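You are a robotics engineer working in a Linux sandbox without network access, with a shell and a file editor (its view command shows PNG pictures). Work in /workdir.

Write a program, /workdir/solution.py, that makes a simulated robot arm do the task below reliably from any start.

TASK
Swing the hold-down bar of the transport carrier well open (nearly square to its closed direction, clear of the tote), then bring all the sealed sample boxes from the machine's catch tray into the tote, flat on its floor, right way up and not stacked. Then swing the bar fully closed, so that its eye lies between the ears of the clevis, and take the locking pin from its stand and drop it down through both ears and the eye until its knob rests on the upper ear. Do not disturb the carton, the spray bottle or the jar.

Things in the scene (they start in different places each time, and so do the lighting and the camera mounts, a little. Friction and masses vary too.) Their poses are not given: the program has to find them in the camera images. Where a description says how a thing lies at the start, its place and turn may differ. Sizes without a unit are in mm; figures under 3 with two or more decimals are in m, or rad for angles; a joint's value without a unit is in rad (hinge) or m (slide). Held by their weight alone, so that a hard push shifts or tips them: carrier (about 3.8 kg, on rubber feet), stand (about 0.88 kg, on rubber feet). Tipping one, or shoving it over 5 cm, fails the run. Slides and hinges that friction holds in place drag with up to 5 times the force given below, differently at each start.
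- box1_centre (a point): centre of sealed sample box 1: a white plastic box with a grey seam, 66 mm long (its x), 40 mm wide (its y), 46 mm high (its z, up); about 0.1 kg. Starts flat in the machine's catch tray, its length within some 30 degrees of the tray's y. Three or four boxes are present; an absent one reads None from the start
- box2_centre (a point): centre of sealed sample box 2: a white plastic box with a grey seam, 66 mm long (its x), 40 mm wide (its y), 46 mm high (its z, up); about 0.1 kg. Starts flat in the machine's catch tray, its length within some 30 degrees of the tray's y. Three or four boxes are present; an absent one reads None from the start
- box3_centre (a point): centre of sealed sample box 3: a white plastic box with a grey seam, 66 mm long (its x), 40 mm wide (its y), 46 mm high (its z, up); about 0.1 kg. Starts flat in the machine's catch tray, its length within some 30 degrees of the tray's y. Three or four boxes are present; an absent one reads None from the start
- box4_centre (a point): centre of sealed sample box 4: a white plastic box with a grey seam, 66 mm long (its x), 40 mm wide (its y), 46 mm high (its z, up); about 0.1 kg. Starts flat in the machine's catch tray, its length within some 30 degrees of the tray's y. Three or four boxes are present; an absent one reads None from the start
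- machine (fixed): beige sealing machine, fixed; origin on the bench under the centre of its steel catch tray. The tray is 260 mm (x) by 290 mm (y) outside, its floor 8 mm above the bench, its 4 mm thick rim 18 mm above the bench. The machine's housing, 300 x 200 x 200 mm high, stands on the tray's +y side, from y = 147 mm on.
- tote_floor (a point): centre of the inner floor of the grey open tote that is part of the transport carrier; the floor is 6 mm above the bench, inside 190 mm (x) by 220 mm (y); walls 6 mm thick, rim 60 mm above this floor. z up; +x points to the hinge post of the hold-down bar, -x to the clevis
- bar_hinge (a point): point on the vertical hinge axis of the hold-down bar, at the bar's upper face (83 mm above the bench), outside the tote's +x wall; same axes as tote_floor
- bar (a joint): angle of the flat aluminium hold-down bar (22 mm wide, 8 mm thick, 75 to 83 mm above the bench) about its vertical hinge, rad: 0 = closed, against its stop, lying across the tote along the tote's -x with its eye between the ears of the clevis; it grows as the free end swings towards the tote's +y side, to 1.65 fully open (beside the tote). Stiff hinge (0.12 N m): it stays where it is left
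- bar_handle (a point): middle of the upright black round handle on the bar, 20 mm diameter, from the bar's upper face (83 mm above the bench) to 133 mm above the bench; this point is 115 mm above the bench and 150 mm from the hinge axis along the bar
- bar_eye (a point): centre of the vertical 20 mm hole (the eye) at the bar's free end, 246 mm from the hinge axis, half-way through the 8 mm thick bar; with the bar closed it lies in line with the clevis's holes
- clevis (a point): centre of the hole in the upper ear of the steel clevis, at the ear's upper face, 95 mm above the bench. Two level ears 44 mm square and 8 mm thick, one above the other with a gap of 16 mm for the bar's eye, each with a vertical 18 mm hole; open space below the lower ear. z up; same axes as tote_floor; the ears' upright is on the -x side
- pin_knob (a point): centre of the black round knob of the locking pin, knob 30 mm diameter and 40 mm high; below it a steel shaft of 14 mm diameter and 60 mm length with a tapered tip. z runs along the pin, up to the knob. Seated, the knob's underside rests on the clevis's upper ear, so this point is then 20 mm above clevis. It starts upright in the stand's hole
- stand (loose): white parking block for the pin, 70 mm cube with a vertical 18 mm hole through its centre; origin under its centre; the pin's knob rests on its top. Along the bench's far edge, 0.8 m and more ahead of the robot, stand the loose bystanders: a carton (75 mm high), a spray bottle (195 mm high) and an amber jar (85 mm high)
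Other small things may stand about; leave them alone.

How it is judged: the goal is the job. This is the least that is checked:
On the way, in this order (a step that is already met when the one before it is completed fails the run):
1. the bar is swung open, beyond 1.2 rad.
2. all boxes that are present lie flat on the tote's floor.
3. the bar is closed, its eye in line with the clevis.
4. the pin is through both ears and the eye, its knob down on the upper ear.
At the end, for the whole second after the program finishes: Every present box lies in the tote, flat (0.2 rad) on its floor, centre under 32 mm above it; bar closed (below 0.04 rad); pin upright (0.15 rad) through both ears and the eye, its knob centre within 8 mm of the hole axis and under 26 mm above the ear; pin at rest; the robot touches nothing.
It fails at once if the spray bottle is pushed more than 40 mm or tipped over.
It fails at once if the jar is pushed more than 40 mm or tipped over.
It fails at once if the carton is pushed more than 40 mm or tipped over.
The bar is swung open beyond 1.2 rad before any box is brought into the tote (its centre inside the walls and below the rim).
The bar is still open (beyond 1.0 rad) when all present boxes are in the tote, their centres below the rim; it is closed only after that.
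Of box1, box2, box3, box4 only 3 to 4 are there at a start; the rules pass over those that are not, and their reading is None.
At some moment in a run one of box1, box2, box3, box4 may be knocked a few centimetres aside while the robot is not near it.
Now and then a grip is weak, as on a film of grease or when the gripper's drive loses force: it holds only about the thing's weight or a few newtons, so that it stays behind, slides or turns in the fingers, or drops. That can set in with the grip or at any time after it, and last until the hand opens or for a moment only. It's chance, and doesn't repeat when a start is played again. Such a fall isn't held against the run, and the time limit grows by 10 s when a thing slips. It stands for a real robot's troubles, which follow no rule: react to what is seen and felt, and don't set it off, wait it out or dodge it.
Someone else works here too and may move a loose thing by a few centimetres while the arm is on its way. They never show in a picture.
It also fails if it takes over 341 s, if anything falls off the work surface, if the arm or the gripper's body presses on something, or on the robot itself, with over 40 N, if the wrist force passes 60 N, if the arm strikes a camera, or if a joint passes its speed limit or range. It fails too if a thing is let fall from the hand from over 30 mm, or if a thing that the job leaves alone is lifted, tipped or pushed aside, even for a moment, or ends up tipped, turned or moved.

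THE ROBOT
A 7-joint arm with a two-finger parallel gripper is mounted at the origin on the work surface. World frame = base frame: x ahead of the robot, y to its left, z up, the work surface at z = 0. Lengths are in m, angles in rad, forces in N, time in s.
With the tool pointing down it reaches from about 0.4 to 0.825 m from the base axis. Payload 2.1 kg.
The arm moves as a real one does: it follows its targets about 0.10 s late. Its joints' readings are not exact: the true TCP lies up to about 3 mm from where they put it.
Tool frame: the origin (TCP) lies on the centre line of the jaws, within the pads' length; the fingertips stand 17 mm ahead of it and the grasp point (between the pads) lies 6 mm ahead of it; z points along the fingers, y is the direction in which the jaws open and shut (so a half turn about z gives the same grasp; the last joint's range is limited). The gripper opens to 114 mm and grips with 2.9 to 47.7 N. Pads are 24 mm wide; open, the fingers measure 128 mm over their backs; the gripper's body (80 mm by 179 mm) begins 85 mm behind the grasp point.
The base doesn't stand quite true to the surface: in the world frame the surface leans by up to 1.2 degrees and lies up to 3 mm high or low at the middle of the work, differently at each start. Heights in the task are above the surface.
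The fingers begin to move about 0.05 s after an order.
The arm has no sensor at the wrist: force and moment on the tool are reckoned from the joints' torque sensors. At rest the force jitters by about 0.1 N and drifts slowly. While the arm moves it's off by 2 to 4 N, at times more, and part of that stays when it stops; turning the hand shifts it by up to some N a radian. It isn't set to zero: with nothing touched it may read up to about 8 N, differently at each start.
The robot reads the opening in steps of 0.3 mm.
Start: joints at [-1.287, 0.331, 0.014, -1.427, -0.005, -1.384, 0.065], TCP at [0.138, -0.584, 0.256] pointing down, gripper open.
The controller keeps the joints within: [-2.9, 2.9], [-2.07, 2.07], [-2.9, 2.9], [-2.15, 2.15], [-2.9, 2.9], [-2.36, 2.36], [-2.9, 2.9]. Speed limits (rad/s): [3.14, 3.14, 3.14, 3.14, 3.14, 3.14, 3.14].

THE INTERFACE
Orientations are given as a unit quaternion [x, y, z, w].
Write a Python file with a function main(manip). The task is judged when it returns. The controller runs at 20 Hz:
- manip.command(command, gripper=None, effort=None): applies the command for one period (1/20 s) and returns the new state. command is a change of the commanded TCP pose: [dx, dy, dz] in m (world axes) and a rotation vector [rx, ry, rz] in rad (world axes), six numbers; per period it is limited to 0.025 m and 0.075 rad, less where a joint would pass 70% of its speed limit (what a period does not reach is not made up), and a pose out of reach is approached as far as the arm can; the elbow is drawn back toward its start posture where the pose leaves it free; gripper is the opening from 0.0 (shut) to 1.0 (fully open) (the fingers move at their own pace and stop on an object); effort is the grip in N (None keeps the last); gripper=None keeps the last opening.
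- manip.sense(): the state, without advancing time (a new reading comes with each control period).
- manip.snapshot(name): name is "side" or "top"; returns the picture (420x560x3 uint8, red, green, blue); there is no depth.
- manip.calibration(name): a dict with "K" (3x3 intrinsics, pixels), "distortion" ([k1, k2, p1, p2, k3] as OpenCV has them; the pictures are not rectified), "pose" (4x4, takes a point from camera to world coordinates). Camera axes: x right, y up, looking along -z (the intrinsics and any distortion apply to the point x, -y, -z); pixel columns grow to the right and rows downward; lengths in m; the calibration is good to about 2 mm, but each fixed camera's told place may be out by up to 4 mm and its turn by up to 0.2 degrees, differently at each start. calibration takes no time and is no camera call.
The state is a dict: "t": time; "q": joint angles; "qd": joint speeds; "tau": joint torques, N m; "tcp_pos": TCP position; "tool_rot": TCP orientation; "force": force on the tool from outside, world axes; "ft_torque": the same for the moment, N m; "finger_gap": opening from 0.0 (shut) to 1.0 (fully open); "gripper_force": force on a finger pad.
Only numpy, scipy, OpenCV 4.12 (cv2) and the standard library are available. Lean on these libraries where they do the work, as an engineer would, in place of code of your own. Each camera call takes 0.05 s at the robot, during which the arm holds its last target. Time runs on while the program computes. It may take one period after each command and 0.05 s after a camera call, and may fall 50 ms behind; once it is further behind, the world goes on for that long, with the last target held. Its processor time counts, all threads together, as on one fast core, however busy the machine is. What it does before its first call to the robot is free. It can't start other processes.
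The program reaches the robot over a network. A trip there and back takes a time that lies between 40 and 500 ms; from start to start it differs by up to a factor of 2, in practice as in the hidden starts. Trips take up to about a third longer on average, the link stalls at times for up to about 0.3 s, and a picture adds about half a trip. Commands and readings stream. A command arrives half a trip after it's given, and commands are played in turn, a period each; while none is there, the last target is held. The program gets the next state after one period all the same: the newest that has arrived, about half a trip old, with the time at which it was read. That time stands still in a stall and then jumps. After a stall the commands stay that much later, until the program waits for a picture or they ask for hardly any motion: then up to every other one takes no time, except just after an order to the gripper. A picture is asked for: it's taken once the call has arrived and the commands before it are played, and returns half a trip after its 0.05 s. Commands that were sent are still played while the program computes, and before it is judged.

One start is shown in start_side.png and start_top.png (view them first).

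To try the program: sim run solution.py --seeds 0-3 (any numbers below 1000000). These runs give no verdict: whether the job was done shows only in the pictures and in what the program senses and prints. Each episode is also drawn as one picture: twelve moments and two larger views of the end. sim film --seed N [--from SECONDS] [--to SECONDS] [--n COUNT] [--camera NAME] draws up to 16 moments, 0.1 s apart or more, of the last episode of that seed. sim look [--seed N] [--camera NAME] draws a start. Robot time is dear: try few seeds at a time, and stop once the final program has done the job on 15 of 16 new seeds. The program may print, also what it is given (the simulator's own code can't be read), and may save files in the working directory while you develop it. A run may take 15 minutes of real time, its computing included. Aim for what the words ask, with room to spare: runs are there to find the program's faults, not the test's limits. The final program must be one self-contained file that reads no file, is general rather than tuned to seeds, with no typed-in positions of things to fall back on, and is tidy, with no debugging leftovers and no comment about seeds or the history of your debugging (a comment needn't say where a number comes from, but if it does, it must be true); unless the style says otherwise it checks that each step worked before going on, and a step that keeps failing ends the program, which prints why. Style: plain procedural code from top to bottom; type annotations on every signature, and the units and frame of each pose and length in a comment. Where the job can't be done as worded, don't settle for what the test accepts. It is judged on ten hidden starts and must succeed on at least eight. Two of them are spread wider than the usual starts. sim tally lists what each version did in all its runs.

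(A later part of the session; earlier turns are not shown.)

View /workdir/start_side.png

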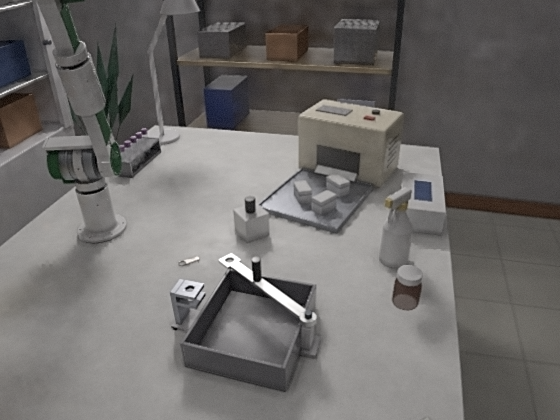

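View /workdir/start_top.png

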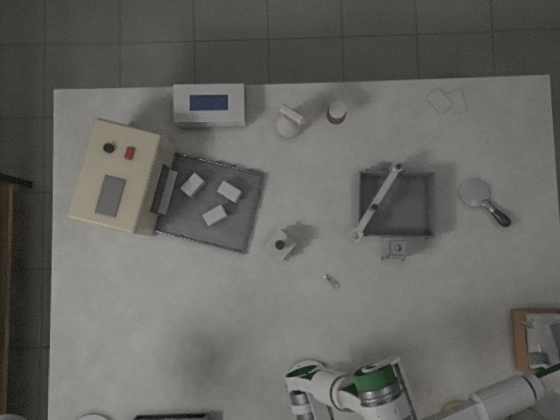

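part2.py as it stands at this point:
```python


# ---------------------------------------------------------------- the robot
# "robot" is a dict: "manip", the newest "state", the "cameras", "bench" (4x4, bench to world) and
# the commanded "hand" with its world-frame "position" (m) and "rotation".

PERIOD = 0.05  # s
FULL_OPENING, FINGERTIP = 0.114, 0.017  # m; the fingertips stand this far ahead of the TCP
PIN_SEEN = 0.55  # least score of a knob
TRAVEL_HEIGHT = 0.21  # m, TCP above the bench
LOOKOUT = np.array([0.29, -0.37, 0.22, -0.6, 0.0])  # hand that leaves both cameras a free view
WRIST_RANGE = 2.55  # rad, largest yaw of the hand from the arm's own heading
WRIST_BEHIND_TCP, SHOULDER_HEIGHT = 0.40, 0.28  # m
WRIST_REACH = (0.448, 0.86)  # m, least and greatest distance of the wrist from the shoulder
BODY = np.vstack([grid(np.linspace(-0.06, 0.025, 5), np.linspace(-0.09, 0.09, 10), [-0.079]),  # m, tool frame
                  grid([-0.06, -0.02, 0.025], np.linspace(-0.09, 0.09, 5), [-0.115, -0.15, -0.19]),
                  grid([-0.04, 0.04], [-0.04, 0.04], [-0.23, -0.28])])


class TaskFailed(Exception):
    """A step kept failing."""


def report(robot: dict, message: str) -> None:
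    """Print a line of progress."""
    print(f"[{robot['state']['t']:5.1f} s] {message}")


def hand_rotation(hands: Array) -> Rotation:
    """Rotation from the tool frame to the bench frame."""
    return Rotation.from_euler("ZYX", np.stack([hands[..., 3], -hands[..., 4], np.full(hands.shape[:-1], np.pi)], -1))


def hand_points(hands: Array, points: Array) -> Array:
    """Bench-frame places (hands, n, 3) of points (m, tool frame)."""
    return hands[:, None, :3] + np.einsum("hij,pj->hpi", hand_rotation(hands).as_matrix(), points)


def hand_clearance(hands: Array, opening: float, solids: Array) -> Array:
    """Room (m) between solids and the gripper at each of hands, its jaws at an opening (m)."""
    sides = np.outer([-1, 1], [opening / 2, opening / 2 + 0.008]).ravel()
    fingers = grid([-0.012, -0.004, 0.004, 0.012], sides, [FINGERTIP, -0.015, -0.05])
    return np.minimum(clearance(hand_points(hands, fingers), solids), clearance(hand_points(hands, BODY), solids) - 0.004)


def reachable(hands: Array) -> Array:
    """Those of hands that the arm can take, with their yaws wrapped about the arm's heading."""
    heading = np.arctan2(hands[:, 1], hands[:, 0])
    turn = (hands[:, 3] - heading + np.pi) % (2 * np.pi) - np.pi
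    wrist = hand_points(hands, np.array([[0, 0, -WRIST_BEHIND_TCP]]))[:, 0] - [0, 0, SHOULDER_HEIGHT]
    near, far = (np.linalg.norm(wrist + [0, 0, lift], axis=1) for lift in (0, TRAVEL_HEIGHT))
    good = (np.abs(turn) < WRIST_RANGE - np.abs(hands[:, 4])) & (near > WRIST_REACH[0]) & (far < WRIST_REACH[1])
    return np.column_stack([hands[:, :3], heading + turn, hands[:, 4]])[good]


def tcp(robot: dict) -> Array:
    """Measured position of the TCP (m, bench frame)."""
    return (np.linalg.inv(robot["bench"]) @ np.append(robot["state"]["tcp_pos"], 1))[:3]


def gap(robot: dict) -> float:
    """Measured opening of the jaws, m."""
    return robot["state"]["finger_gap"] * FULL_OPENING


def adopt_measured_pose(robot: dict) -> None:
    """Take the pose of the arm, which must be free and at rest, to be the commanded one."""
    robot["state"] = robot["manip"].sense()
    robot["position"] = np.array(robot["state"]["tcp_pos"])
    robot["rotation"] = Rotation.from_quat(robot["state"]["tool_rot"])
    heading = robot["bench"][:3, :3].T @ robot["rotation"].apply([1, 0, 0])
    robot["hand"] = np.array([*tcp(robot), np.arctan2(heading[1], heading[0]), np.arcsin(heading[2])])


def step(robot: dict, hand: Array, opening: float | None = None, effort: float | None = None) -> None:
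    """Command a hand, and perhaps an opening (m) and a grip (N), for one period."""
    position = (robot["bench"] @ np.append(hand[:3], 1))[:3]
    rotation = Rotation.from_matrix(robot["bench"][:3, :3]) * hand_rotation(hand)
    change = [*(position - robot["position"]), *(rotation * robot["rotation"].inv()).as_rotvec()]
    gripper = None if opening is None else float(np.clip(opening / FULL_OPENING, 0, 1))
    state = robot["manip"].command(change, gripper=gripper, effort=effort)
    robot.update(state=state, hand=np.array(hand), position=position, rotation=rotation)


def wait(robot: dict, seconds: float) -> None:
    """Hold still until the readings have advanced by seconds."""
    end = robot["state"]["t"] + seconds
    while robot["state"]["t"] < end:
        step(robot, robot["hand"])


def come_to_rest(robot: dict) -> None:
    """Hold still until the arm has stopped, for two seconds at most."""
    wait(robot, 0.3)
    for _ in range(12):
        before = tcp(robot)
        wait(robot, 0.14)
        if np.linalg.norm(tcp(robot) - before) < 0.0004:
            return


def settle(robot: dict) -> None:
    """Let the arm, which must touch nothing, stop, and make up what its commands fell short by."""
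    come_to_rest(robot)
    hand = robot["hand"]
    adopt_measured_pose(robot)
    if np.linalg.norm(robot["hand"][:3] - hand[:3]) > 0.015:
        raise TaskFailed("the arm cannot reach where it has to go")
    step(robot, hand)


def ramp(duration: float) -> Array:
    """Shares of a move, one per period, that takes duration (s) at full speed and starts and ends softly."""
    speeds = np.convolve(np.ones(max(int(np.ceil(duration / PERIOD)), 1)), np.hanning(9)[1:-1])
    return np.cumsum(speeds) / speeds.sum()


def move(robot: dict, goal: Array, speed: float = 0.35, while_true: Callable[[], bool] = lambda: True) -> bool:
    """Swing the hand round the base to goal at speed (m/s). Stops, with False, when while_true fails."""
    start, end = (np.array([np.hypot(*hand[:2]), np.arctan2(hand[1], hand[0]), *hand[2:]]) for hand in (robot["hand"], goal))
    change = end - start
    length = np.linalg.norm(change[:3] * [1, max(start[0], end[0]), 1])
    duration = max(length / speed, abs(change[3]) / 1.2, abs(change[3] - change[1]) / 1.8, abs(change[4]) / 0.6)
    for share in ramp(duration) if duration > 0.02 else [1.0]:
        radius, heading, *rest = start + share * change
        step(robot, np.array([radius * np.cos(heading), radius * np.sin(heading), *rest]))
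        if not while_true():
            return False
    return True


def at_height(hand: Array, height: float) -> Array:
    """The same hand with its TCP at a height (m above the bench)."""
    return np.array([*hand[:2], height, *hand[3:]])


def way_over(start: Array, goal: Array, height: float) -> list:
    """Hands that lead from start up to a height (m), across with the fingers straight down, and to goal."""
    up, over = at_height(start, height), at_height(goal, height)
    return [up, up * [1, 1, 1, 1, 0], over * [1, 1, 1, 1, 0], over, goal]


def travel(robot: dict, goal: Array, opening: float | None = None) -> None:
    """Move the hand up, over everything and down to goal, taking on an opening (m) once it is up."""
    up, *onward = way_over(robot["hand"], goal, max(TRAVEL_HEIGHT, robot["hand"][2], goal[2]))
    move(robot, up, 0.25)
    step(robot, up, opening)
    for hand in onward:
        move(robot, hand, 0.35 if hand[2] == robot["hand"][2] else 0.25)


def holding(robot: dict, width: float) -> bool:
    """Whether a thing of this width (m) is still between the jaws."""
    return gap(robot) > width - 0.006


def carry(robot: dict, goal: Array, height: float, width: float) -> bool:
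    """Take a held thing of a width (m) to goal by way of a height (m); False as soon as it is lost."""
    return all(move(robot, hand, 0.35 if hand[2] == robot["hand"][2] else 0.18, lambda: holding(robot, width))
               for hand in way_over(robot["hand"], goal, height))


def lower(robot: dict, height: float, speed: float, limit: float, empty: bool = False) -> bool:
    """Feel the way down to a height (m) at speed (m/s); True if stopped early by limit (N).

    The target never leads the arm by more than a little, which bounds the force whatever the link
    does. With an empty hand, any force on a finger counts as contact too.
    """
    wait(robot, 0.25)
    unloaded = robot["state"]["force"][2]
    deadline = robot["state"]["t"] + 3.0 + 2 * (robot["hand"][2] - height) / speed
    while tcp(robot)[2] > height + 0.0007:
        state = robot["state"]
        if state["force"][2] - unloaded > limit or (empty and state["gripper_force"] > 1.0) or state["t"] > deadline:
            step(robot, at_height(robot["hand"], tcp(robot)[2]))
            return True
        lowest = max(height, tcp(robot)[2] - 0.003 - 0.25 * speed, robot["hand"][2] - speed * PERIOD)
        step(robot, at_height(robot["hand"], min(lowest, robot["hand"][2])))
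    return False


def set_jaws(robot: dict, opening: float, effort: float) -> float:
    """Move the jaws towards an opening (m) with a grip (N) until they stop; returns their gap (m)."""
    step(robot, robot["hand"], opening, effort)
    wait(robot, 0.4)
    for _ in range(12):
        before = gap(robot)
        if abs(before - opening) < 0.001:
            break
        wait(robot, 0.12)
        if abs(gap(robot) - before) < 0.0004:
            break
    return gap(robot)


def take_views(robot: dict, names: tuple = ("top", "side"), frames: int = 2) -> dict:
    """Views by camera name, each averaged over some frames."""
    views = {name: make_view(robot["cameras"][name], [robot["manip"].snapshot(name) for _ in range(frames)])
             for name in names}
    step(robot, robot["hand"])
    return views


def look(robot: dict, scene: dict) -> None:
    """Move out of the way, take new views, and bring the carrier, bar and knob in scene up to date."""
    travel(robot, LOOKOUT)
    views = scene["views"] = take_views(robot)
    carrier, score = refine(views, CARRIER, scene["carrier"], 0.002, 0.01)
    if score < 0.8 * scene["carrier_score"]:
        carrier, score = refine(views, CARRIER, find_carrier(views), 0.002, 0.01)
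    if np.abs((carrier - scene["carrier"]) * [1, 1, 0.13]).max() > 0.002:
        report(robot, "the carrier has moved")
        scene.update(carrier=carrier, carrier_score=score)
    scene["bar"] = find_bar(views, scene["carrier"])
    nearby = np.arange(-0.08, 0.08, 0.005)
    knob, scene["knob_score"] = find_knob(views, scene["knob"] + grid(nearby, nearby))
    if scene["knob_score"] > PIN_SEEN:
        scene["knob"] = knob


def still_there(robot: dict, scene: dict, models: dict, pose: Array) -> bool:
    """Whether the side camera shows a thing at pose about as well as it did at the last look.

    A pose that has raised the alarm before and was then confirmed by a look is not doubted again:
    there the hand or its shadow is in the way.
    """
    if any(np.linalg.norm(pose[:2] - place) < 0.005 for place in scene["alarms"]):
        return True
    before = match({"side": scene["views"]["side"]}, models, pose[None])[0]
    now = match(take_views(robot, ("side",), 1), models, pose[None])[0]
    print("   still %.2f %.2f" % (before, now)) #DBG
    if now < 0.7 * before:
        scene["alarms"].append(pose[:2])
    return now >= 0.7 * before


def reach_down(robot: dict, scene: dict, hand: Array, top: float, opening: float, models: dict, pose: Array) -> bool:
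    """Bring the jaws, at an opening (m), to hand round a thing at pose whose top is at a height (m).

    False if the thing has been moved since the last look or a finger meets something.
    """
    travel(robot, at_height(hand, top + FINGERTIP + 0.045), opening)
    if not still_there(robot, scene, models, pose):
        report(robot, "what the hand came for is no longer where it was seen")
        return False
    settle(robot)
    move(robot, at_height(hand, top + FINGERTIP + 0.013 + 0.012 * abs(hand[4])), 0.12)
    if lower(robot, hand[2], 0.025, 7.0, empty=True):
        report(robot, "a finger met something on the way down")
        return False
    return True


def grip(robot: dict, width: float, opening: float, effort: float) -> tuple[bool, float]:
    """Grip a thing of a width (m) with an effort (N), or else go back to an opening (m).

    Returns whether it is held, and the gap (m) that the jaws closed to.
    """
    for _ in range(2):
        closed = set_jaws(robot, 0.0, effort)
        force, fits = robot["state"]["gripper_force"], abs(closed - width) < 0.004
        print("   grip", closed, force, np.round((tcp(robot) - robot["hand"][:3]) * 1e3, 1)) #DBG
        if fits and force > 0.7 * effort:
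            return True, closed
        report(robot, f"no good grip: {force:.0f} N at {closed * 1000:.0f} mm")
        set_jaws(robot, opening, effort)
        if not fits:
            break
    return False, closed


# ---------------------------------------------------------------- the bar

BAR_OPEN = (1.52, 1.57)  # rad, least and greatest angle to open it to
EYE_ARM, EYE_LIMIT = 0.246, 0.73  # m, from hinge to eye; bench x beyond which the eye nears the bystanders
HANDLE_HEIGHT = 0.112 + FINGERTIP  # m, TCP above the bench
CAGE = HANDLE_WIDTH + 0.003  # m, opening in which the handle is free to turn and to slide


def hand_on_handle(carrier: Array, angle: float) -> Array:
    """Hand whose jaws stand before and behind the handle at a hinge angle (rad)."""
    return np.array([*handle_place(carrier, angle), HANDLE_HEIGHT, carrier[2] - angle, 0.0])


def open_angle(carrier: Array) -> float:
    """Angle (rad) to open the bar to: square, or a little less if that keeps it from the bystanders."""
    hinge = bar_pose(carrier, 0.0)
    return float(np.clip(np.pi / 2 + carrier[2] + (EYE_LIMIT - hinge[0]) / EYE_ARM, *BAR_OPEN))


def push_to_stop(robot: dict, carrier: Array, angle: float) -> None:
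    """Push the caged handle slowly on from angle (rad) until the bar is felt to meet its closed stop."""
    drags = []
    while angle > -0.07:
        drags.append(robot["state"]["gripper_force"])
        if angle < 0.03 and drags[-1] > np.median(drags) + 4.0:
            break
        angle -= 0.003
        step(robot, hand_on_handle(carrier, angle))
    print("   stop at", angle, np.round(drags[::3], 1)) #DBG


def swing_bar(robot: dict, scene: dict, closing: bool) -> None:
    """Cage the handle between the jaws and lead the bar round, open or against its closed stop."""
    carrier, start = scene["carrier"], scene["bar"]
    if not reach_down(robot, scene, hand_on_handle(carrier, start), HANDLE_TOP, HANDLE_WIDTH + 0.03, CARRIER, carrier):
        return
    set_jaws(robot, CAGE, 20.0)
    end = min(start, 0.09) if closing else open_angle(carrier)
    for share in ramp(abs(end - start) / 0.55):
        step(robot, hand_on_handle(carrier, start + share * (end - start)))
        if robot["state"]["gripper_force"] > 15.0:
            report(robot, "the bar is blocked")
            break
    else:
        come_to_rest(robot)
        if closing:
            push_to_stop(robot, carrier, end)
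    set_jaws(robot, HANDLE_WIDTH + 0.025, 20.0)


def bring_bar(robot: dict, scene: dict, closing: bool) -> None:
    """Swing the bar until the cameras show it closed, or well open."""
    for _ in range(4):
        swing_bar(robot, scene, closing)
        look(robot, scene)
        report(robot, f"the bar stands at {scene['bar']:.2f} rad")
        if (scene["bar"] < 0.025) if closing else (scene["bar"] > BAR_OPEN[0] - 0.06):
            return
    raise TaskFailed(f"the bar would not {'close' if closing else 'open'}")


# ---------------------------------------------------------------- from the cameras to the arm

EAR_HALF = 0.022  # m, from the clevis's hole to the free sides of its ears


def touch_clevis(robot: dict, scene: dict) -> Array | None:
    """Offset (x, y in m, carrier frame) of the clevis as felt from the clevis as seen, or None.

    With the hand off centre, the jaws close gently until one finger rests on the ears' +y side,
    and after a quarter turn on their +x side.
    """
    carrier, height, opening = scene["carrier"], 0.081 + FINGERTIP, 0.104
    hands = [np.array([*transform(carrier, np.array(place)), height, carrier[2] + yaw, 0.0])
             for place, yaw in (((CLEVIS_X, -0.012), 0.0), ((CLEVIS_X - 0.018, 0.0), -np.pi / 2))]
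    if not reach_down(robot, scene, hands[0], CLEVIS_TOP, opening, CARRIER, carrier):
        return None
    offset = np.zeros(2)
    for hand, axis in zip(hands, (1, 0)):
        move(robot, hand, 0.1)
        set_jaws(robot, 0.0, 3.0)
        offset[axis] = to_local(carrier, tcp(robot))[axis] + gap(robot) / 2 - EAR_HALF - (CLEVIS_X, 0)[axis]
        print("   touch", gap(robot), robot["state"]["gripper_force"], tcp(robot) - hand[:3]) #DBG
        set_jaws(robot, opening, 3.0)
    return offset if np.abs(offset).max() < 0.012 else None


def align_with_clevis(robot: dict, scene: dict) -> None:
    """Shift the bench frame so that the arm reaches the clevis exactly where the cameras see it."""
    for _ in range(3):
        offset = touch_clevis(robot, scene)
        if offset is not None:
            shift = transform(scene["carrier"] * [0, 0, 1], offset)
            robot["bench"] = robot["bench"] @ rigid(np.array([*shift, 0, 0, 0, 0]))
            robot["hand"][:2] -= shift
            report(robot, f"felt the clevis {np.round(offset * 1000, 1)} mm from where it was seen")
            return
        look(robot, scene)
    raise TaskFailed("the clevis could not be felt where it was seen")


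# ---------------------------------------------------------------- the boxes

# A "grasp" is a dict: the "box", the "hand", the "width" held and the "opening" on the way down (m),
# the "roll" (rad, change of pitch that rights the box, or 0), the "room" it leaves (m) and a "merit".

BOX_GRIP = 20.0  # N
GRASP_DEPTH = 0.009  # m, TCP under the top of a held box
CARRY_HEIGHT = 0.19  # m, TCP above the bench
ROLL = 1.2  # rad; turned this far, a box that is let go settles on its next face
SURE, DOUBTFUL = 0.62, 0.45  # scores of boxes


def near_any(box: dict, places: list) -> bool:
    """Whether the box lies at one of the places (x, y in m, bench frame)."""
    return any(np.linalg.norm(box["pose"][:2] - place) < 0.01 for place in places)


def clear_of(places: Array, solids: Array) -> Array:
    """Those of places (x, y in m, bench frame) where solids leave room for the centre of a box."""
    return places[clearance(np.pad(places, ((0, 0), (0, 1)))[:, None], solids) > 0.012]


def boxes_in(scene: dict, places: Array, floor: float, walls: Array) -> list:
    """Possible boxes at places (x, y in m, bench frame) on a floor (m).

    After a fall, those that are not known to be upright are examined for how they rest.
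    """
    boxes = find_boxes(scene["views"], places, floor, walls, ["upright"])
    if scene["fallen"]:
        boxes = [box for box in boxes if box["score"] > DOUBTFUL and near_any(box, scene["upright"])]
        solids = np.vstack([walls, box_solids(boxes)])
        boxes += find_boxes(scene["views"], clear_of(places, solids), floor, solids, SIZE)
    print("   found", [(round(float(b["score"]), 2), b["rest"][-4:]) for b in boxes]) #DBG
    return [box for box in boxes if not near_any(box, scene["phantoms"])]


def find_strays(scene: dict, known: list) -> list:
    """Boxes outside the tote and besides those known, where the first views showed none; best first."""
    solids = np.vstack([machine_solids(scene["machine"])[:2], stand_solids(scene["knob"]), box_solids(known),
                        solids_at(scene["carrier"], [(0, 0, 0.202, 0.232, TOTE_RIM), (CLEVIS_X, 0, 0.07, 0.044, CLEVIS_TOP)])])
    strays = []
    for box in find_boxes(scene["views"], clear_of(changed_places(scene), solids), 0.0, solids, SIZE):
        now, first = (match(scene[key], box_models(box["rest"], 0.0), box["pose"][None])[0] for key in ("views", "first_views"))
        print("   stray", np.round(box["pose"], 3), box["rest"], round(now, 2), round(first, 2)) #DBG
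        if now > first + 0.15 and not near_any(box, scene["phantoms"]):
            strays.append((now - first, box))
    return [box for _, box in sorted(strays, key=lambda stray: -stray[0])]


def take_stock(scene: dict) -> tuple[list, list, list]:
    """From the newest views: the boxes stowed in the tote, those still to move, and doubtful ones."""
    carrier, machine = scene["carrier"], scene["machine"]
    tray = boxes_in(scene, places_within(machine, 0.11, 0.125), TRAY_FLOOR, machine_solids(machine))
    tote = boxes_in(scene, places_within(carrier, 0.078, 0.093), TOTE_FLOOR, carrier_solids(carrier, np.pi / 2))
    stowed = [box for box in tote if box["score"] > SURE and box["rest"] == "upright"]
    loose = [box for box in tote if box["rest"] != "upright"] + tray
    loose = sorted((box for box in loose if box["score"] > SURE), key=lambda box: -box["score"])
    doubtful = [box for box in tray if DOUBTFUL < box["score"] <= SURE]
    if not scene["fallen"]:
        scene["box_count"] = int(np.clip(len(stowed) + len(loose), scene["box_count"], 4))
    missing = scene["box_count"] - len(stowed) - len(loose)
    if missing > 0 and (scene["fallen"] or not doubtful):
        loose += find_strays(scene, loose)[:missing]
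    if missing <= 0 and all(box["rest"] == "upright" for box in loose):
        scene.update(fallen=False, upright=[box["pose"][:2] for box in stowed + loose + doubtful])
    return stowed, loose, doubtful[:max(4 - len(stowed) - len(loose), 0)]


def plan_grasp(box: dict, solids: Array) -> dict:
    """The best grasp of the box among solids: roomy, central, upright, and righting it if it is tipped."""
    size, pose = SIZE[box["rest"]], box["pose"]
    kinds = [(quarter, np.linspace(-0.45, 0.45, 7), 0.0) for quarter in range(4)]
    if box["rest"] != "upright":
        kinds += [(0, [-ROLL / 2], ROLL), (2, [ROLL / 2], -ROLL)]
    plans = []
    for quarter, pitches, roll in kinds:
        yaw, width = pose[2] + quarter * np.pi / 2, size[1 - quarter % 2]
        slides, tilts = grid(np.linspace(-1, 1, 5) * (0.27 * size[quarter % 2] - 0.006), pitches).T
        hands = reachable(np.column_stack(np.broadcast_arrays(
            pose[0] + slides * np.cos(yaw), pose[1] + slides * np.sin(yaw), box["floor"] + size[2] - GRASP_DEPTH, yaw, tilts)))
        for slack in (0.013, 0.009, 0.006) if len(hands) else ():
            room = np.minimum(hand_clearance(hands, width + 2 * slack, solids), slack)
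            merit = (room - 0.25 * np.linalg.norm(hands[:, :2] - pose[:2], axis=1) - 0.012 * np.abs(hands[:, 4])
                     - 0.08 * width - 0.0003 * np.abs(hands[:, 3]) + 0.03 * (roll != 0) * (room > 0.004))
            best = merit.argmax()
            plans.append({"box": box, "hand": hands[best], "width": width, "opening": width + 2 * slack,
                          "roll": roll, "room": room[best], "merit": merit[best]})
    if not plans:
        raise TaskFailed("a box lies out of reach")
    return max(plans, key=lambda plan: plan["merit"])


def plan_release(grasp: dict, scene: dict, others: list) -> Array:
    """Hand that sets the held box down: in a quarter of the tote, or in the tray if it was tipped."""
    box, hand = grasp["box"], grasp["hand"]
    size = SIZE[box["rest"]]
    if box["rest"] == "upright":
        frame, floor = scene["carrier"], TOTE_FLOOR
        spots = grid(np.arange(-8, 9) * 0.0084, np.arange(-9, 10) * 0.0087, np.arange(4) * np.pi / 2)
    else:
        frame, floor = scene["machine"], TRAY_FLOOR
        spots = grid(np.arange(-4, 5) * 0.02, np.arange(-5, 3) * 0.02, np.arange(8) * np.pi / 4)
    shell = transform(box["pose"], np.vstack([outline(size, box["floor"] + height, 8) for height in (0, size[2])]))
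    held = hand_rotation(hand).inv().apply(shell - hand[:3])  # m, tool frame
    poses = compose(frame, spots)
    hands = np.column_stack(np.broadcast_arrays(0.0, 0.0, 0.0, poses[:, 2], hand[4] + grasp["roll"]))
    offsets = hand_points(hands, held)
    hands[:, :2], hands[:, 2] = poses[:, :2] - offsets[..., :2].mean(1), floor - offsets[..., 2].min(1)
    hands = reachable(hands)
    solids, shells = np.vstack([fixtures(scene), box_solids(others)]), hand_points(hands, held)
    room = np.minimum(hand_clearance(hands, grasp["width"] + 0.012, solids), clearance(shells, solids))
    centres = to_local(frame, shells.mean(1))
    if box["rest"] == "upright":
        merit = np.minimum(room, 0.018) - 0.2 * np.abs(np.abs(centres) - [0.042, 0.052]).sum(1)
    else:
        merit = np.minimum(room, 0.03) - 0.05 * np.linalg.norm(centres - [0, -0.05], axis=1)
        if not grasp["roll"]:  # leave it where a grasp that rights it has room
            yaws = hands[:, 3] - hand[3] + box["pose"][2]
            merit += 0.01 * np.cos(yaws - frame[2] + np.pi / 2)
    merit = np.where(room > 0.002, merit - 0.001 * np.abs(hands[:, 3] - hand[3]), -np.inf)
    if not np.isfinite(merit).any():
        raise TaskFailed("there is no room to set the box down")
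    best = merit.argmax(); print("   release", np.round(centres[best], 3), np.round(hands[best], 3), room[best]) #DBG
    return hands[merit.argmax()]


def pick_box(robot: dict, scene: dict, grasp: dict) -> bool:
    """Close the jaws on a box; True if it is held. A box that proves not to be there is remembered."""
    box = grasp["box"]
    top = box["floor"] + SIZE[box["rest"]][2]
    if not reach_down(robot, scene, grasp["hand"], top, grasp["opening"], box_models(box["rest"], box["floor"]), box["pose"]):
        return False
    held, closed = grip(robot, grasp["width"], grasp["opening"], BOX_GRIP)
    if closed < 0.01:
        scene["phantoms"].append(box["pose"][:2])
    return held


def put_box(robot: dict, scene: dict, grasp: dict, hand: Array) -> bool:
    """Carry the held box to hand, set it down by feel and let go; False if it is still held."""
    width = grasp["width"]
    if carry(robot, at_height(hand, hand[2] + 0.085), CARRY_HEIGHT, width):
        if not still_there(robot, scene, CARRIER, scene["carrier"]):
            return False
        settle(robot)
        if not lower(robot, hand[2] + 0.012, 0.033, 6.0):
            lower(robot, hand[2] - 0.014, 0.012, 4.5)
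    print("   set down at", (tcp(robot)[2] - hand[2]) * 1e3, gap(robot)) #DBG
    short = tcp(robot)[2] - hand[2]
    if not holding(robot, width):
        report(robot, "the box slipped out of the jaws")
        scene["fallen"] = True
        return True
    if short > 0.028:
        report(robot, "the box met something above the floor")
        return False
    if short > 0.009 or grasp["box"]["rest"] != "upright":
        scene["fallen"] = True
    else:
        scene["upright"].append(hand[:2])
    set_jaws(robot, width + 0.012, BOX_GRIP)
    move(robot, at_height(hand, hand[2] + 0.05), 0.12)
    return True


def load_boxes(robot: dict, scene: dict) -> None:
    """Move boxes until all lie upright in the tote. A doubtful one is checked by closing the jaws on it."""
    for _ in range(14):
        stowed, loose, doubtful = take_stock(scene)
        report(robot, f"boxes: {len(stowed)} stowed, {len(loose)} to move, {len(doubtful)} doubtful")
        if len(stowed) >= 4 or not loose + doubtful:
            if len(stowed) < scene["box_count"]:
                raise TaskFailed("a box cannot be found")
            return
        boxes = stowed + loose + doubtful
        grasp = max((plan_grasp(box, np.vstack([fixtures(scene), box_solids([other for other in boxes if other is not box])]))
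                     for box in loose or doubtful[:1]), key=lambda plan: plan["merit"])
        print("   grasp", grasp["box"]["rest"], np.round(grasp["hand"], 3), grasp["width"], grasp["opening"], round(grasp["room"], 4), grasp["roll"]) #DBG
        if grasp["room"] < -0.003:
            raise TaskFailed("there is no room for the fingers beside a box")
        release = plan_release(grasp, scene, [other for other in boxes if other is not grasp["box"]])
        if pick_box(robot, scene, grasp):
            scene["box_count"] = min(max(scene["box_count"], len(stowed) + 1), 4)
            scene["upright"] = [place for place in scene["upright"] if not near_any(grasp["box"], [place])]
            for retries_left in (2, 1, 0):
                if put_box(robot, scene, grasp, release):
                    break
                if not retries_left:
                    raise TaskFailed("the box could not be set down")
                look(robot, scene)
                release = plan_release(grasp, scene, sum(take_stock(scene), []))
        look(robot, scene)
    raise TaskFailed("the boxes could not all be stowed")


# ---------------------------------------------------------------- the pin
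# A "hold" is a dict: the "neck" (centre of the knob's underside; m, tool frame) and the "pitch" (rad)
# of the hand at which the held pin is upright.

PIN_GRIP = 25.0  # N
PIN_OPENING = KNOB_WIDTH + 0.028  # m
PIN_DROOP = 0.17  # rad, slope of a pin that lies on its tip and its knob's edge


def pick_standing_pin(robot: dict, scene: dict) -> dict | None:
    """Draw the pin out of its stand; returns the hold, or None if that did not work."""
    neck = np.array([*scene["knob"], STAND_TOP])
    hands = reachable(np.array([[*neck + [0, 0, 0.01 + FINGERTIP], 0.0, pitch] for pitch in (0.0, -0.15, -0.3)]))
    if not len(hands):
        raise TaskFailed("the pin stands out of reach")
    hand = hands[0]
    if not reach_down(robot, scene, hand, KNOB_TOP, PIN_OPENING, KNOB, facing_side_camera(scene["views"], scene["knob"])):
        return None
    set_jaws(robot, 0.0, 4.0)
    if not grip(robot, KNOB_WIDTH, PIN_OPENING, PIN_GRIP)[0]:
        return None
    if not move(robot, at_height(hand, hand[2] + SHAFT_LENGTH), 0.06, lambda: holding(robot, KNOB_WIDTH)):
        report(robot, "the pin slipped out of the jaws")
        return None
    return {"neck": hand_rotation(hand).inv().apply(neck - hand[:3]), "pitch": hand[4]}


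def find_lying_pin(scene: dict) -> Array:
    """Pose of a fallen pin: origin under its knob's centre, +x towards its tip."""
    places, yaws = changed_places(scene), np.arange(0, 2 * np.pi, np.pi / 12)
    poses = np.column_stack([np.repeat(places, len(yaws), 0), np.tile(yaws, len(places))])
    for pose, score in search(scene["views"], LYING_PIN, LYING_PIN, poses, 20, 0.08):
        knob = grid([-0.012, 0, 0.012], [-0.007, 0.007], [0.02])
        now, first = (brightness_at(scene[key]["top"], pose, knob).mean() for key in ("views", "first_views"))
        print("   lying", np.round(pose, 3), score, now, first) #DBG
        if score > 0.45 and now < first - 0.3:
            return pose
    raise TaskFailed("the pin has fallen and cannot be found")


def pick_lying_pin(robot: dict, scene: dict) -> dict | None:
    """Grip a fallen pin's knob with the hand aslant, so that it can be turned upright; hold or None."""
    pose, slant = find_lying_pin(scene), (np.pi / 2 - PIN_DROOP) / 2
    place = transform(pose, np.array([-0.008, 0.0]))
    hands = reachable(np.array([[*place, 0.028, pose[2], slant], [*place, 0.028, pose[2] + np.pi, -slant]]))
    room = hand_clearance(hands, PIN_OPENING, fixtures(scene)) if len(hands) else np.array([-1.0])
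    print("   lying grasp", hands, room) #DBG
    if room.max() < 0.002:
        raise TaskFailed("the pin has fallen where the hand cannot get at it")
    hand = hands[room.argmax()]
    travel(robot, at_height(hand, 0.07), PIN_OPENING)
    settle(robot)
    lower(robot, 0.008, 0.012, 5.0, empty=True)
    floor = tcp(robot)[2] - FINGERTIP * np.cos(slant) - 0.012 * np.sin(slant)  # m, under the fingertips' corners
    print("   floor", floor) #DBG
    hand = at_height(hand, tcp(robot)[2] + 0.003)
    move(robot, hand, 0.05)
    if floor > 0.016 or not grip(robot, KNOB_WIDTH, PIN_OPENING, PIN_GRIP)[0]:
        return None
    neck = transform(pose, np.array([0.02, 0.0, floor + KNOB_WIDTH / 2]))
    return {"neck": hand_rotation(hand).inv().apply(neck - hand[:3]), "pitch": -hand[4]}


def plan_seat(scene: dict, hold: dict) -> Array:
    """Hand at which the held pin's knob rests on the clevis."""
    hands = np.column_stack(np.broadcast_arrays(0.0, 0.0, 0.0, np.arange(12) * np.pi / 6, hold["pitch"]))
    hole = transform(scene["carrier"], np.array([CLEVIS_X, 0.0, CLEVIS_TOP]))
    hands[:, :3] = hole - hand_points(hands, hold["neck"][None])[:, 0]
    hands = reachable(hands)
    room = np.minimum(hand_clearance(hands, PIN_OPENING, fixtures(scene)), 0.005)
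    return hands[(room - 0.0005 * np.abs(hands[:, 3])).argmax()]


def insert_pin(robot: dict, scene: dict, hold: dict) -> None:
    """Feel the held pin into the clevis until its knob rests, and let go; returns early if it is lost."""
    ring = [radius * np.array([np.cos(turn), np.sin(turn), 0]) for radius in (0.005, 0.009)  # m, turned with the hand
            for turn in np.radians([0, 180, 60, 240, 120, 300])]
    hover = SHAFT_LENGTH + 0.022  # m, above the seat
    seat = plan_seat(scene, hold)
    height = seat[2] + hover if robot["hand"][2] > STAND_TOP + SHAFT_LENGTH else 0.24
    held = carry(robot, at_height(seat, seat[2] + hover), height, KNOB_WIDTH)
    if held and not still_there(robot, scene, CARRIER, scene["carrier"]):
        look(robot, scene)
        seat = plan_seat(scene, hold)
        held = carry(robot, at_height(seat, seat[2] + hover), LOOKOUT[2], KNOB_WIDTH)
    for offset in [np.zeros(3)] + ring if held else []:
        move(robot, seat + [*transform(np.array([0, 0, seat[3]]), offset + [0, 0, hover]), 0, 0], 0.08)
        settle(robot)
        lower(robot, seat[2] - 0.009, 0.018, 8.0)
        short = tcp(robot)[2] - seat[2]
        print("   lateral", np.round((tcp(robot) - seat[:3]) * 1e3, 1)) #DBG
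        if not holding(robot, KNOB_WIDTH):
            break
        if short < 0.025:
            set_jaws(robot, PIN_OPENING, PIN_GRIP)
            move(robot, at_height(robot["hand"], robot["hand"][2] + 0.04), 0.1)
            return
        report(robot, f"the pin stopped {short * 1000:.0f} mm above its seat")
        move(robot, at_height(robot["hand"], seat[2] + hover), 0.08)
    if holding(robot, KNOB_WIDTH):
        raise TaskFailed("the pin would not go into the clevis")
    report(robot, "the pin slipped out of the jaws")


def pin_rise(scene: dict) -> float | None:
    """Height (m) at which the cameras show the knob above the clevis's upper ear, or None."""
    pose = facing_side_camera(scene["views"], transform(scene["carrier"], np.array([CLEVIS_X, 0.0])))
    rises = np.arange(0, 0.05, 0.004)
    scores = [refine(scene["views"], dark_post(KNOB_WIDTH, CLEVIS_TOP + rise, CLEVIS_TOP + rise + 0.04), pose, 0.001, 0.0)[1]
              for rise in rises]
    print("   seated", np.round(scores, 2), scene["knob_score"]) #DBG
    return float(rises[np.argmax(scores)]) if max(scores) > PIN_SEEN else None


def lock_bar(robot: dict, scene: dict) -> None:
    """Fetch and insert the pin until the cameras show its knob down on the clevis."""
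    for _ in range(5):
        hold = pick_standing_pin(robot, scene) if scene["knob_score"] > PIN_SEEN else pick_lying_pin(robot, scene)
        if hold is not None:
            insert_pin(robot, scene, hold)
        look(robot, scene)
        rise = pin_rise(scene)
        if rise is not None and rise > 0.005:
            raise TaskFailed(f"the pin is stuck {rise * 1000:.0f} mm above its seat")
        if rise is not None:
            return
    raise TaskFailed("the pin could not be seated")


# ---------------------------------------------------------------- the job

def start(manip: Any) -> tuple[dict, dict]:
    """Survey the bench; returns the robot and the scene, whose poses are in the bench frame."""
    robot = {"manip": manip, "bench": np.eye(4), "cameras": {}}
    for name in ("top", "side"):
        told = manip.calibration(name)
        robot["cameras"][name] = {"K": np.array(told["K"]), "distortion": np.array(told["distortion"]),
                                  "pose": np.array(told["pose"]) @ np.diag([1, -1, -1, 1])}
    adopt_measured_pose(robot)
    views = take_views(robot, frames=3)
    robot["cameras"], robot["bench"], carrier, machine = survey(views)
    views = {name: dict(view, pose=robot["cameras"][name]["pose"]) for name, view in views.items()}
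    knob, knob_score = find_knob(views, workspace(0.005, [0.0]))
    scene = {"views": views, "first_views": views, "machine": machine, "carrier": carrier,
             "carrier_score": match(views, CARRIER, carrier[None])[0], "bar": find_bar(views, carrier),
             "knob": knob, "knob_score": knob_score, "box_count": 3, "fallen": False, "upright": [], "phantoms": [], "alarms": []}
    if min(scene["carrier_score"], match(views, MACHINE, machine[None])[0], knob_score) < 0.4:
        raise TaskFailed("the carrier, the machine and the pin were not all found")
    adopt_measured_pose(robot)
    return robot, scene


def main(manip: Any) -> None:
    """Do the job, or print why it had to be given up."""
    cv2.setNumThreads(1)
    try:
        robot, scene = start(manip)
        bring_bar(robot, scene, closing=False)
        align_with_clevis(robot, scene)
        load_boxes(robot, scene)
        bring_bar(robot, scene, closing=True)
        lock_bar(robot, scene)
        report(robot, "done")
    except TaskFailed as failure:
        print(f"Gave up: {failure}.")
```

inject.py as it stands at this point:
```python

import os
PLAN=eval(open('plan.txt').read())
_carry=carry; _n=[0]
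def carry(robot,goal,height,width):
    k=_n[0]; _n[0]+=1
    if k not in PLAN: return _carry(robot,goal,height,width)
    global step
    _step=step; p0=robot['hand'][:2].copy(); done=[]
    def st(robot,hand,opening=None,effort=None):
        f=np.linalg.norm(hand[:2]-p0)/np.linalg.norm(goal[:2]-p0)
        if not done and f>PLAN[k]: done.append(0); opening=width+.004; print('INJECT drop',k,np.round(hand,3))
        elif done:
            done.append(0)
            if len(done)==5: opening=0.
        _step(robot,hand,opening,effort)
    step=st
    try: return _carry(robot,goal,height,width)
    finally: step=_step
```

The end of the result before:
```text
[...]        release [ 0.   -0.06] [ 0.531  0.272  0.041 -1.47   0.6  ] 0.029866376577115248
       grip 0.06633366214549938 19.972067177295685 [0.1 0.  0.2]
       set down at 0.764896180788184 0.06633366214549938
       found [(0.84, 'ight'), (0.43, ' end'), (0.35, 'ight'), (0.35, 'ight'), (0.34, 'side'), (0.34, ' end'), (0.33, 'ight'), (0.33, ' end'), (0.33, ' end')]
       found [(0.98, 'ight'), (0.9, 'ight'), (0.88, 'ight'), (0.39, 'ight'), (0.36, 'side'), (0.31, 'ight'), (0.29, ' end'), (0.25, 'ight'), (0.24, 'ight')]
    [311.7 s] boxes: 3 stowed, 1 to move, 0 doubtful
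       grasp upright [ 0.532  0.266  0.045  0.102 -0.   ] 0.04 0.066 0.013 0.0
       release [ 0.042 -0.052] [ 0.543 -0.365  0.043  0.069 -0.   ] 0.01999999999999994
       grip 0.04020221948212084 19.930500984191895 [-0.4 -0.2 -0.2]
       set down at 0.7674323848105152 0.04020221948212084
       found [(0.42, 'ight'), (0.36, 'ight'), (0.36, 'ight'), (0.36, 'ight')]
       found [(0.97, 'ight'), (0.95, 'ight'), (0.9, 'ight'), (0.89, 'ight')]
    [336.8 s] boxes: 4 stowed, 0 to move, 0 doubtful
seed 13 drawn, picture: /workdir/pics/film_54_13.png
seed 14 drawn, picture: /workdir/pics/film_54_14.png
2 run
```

```bash
cd /workdir; grep -B1 -A1 still run.log | grep -A1 -e 'grip ' | grep still | tr '\n' ' '; sim film --seed 14 --from 98 --to 124 --n 12
```

View /workdir/pics/film_54_14.png

```text
       still 0.58 0.59        still 0.58 0.39        still 0.63 0.62        still 0.63 0.64        still 0.65 0.63        still 0.63 0.64        still 0.63 0.62        still 0.63 0.57        still 0.64 0.65        still 0.65 0.65        still 0.64 0.57 picture: /workdir/pics/part_0_14.png
```

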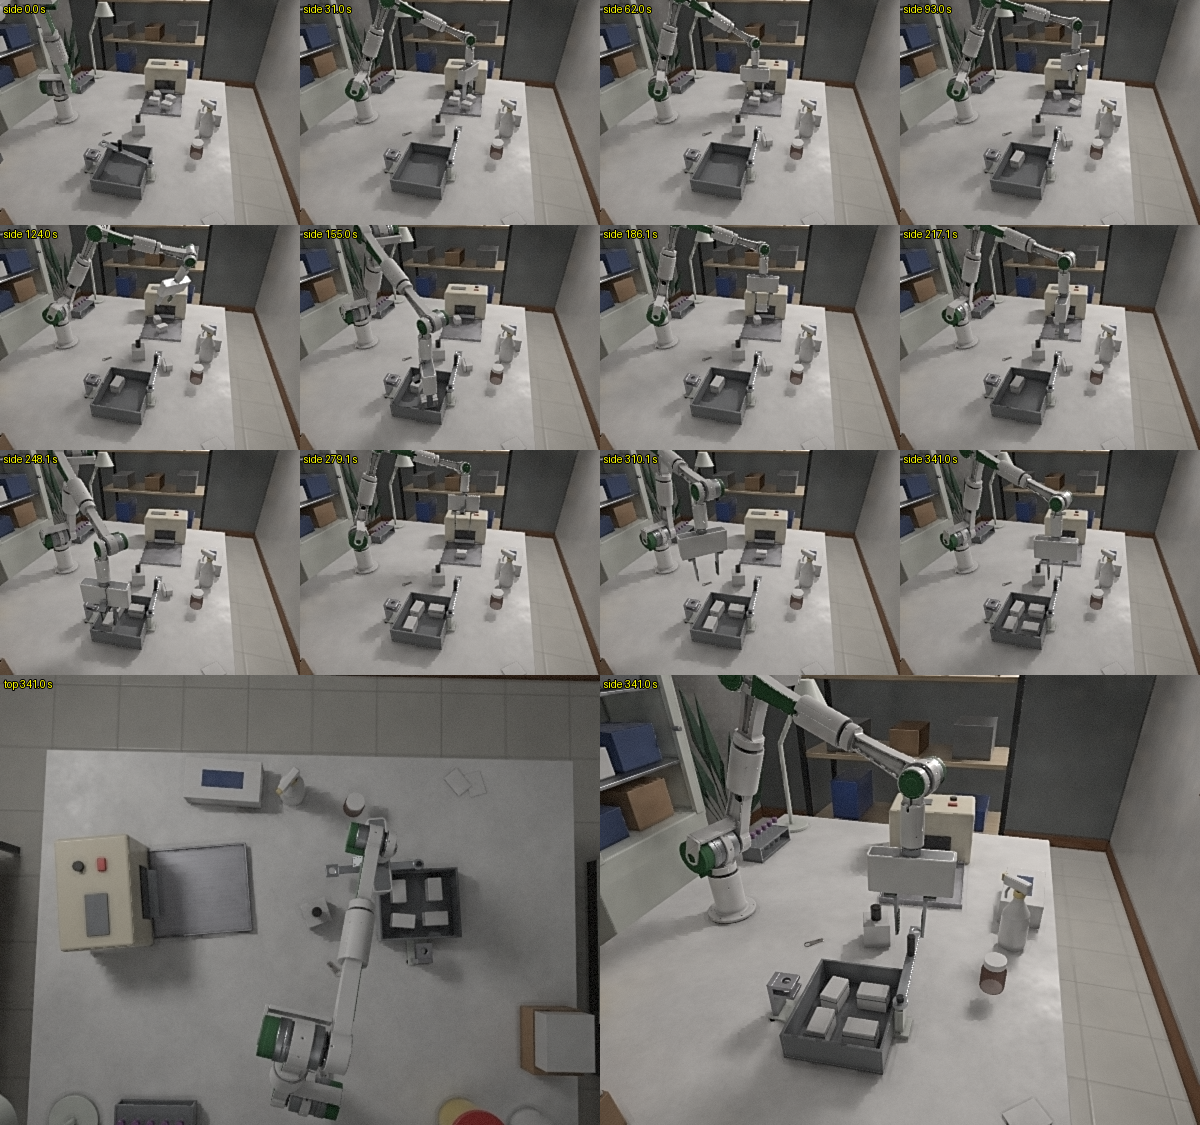

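```bash
cd /workdir; python3 - <<'E'
s=open('part2.py').read()
def rep(a,b):
    global s
    assert s.count(a)==1,a
    s=s.replace(a,b)
rep('''    if now < 0.7 * before:
        scene["alarms"].append(pose[:2])
    return now >= 0.7 * before''','''    if now > 0.62 * before:
        return True
    scene["alarms"].append(pose[:2])
    return False''')
rep('''if now > first + 0.15 and not near_any(box, scene["phantoms"]):
            strays.append((now - first, box))''','''if now > max(0.38, first + 0.2) and not near_any(box, scene["phantoms"]):
            strays.append((2 * now - first, box))''')
rep('''def find_strays''','''def boxes_in_tote(scene: dict) -> list:
    """The boxes that lie in the tote, whichever way up."""
    carrier = scene["carrier"]
    boxes = boxes_in(scene, places_within(carrier, 0.078, 0.093), TOTE_FLOOR, carrier_solids(carrier, np.pi / 2))
    return [box for box in boxes if box["score"] > SURE]


def find_strays''')
rep('''    carrier, machine = scene["carrier"], scene["machine"]
    tray =''','''    machine, tote = scene["machine"], boxes_in_tote(scene)
    tray =''')
rep('''    tote = boxes_in(scene, places_within(carrier, 0.078, 0.093), TOTE_FLOOR, carrier_solids(carrier, np.pi / 2))
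    stowed = [box for box in tote if box["score"] > SURE and box["rest"] == "upright"]
    loose = [box for box in tote if box["rest"] != "upright"] + tray
    loose = sorted((box for box in loose if box["score"] > SURE), key=lambda box: -box["score"])
''','''    stowed = [box for box in tote if box["rest"] == "upright"]
    loose = [box for box in tote if box["rest"] != "upright"] + [box for box in tray if box["score"] > SURE]
''')
i=s.index('def load_boxes'); j=s.index('# ---------------------------------------------------------------- the pin')
s=s[:i]+'''def move_box(robot: dict, scene: dict, grasp: dict, stowed: list, others: list) -> None:
    """Try to move one box; if the place for it turns out to be taken, look again for another."""
    release = plan_release(grasp, scene, stowed + others)
    if not pick_box(robot, scene, grasp):
        return
    scene["box_count"] = max(scene["box_count"], len(stowed) + 1)
    scene["upright"] = [place for place in scene["upright"] if not near_any(grasp["box"], [place])]
    for _ in range(3):
        if put_box(robot, scene, grasp, release):
            return
        look(robot, scene)
        release = plan_release(grasp, scene, boxes_in_tote(scene) + others)
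    raise TaskFailed("a box could not be set down")


def load_boxes(robot: dict, scene: dict) -> None:
    """Move boxes until all lie upright in the tote. A doubtful one is checked by closing the jaws on it."""
    for _ in range(14):
        stowed, loose, doubtful = take_stock(scene)
        report(robot, f"boxes: {len(stowed)} stowed, {len(loose)} to move, {len(doubtful)} doubtful")
        if len(stowed) >= 4 or not loose + doubtful:
            if len(stowed) < scene["box_count"]:
                raise TaskFailed("a box cannot be found")
            return
        plans = []
        for box in loose or doubtful[:1]:
            others = [other for other in loose + doubtful if other is not box]
            plans.append((plan_grasp(box, np.vstack([fixtures(scene), box_solids(stowed + others)])), others))
        grasp, others = max(plans, key=lambda plan: plan[0]["merit"])
        print("   grasp", grasp["box"]["rest"], np.round(grasp["hand"], 3), grasp["width"], grasp["opening"], round(grasp["room"], 4), grasp["roll"]) #DBG
        if grasp["room"] > -0.003:
            move_box(robot, scene, grasp, stowed, others)
            look(robot, scene)
        elif loose:
            raise TaskFailed("there is no room for the gripper at any box")
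        else:
            scene["phantoms"].append(grasp["box"]["pose"][:2])
    raise TaskFailed("the boxes could not all be stowed")


'''+s[j:]
rep('''    plans = []
    for quarter, pitches, roll in kinds:''','''    plans = [{"box": box, "room": -np.inf, "merit": -np.inf}]
    for quarter, pitches, roll in kinds:''')
rep('''    if not plans:
        raise TaskFailed("a box lies out of reach")
''','')
rep('"there is no room for the gripper at any box"','"the gripper cannot get at any of the remaining boxes"')
open('part2.py','w').write(s)
E
cat > inject.py <<'E'

load_boxes=lambda r,s:None
_carry=carry; _n=[0]
FR=float(open('plan.txt').read())
def carry(robot,goal,height,width):
    k=_n[0]; _n[0]+=1
    if k or FR<0: return _carry(robot,goal,height,width)
    global step
    _step=step; p0=robot['hand'][:2].copy(); done=[]
    def st(robot,hand,opening=None,effort=None):
        f=np.linalg.norm(hand[:2]-p0)/np.linalg.norm(goal[:2]-p0)
        if not done and f>FR: done.append(0); opening=width+.004; print('INJECT drop',k,np.round(hand,3))
        elif done:
            done.append(0)
            if len(done)==5: opening=0.
        _step(robot,hand,opening,effort)
    step=st
    try: return _carry(robot,goal,height,width)
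    finally: step=_step
_ps=plan_seat
def plan_seat(scene,hold):
    return _ps(scene,hold)+([.004,.006,0,0,0] if FR<0 else 0)
E
echo 0.35 > plan.txt; bash goi.sh 15-17 | grep -v -e still -e touch; echo -1 > plan.txt;  bash goi.sh 18 | grep -v -e still -e touch
```

```text
seed 15: ran (58.43 s, 0.67 s of it while the program computed)
  peaks (forces smoothed over 0.04 s; joint_speed as a share of its limit): {'wrist_N': 11.99, 'joint_speed': 0.39}; upsets: ['box4 knocked at 33.0 s']
  printed:
    HASH 1469de58
    [ 16.4 s] the bar stands at 1.54 rad
    [ 25.9 s] felt the clevis [0.9 0.3] mm from where it was seen
       stop at -0.07200000000000008 [0.6 0.6 1.  0.9 0.9 0.9 0.9 0.9 0.9 0.9 0.9 0.9 0.9 0.9 1.7 2.7 3.3 3.9]
    [ 42.6 s] the bar stands at -0.01 rad
       grip 0.02986450590100405 13.890899866819382 [-0.7  0.6 -0.5]
    [ 50.3 s] no good grip: 14 N at 30 mm
       grip 0.029577347190417474 24.990055561065674 [0.3 0.7 0.2]
    INJECT drop 0 [ 0.479 -0.136  0.204 -0.     0.   ]
    [ 54.4 s] the pin slipped out of the jaws
       seated [0.19 0.2  0.18 0.15 0.09 0.09 0.1  0.08 0.07 0.06 0.06 0.03 0.05] 0.32321785390377045
       lying [ 0.468 -0.261  4.049] 0.5402238028390067 3.9066782 4.629934
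       lying grasp [[ 0.47255265 -0.25519775  0.028      -2.2343951   0.70039816]
     [ 0.47255265 -0.25519775  0.028       0.90719755 -0.70039816]] [-0.0061933  -0.00180397]
    Gave up: the pin has fallen where the hand cannot get at it.
seed 16: ran (67.42 s, 0.7 s of it while the program computed)
  peaks (forces smoothed over 0.04 s; joint_speed as a share of its limit): {'wrist_N': 14.9, 'joint_speed': 0.36}; upsets: ['carrier was moved 20 mm at 4.3 s']
  printed:
    HASH 3334806f
    [  5.5 s] what the hand came for is no longer where it was seen
    [  8.7 s] the carrier has moved
    [  8.7 s] the bar stands at 0.13 rad
    [ 24.3 s] the bar stands at 1.54 rad
    [ 33.8 s] felt the clevis [3.2 1.7] mm from where it was seen
       stop at -0.07200000000000008 [1.6 1.6 1.7 1.7 1.7 1.7 1.7 1.7 1.7 1.8 1.8 1.8 1.9 2.2 2.9 3.4 4.1 4.7]
    [ 51.0 s] the bar stands at 0.01 rad
       grip 0.029577347190417474 24.999825954437256 [-0.4 -1.  -0.4]
    INJECT drop 0 [ 0.48  -0.088  0.204  0.     0.   ]
    [ 62.7 s] the pin slipped out of the jaws
       seated [0.19 0.25 0.2  0.12 0.12 0.11 0.1  0.1  0.08 0.06 0.04 0.02 0.11] 0.2884381413459778
       lying [ 0.477 -0.165  1.541] 0.7309837341308594 3.7435834 4.814821
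       lying grasp [[ 0.47713504 -0.1729964   0.028      -1.60079633 -0.70039816]] [-0.00265608]
    Gave up: the pin has fallen where the hand cannot get at it.
seed 17: ran (54.76 s, 0.61 s of it while the program computed)
  peaks (forces smoothed over 0.04 s; joint_speed as a share of its limit): {'wrist_N': 13.7, 'joint_speed': 0.38}; upsets: ['box2 knocked at 38.8 s']
  printed:
    HASH 089785d7
    [ 15.8 s] the bar stands at 1.53 rad
    [ 24.7 s] felt the clevis [ 3.2 -1.3] mm from where it was seen
       stop at -0.07200000000000008 [1.  1.1 1.1 1.2 1.1 1.1 1.1 1.1 1.1 1.1 1.1 1.1 1.1 1.6 2.6 3.2 3.9 4.5]
    [ 40.5 s] the bar stands at 0.00 rad
       grip 0.029577347190417474 24.9967959523201 [-0.4  0.3 -0.2]
    INJECT drop 0 [ 0.434 -0.147  0.204 -0.     0.   ]
    [ 50.8 s] the pin slipped out of the jaws
       seated [0.15 0.18 0.2  0.15 0.08 0.08 0.09 0.08 0.08 0.08 0.07 0.04 0.01] 0.38114650547504425
       lying [ 0.435 -0.166  4.521] 0.5590613910130092 4.0858464 4.827171
       lying grasp [[ 0.4369     -0.1582717   0.028      -1.76259571  0.70039816]
     [ 0.4369     -0.1582717   0.028       1.37899694 -0.70039816]] [-0.02426907 -0.00658148]
    Gave up: the pin has fallen where the hand cannot get at it.
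seed 15 drawn, picture: /workdir/pics/film_57_15.png
seed 16 drawn, picture: /workdir/pics/film_57_16.png
seed 17 drawn, picture: /workdir/pics/film_57_17.png
3 run
seed 18: ran (85.03 s, 0.4 s of it while the program computed)
  peaks (forces smoothed over 0.04 s; joint_speed as a share of its limit): {'wrist_N': 17.5, 'joint_speed': 0.37}; upsets: ['carrier was moved 35 mm at 5.4 s', 'box2 knocked at 7.5 s']
  printed:
    HASH ad361296
    [  5.7 s] what the hand came for is no longer where it was seen
    [  9.2 s] the carrier has moved
    [  9.2 s] the bar stands at 0.33 rad
    [ 25.0 s] the bar stands at 1.53 rad
    [ 35.7 s] felt the clevis [ 1.9 -5.6] mm from where it was seen
       stop at -0.07200000000000008 [1.1 1.2 1.2 1.2 1.2 1.2 1.2 1.2 1.2 1.2 1.2 1.2 1.2 1.5 1.9 2.6 3.1 3.5]
    [ 54.0 s] the bar stands at -0.01 rad
       grip 0.029577347190417474 24.999810755252838 [-0.3 -0.1 -0.3]
       lateral [-0.2  0.  59.8]
    [ 68.5 s] the pin stopped 60 mm above its seat
       lateral [ 4.8  0.  60.1]
    [ 72.0 s] the pin stopped 60 mm above its seat
       lateral [-5.3 -3.5  0.2]
       seated [0.77 0.74 0.67 0.59 0.54 0.52 0.5  0.47 0.44 0.42 0.37 0.37 0.36] 0.36547546088695526
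    [ 83.6 s] done
seed 18 drawn, picture: /workdir/pics/film_58_18.png
1 run
```

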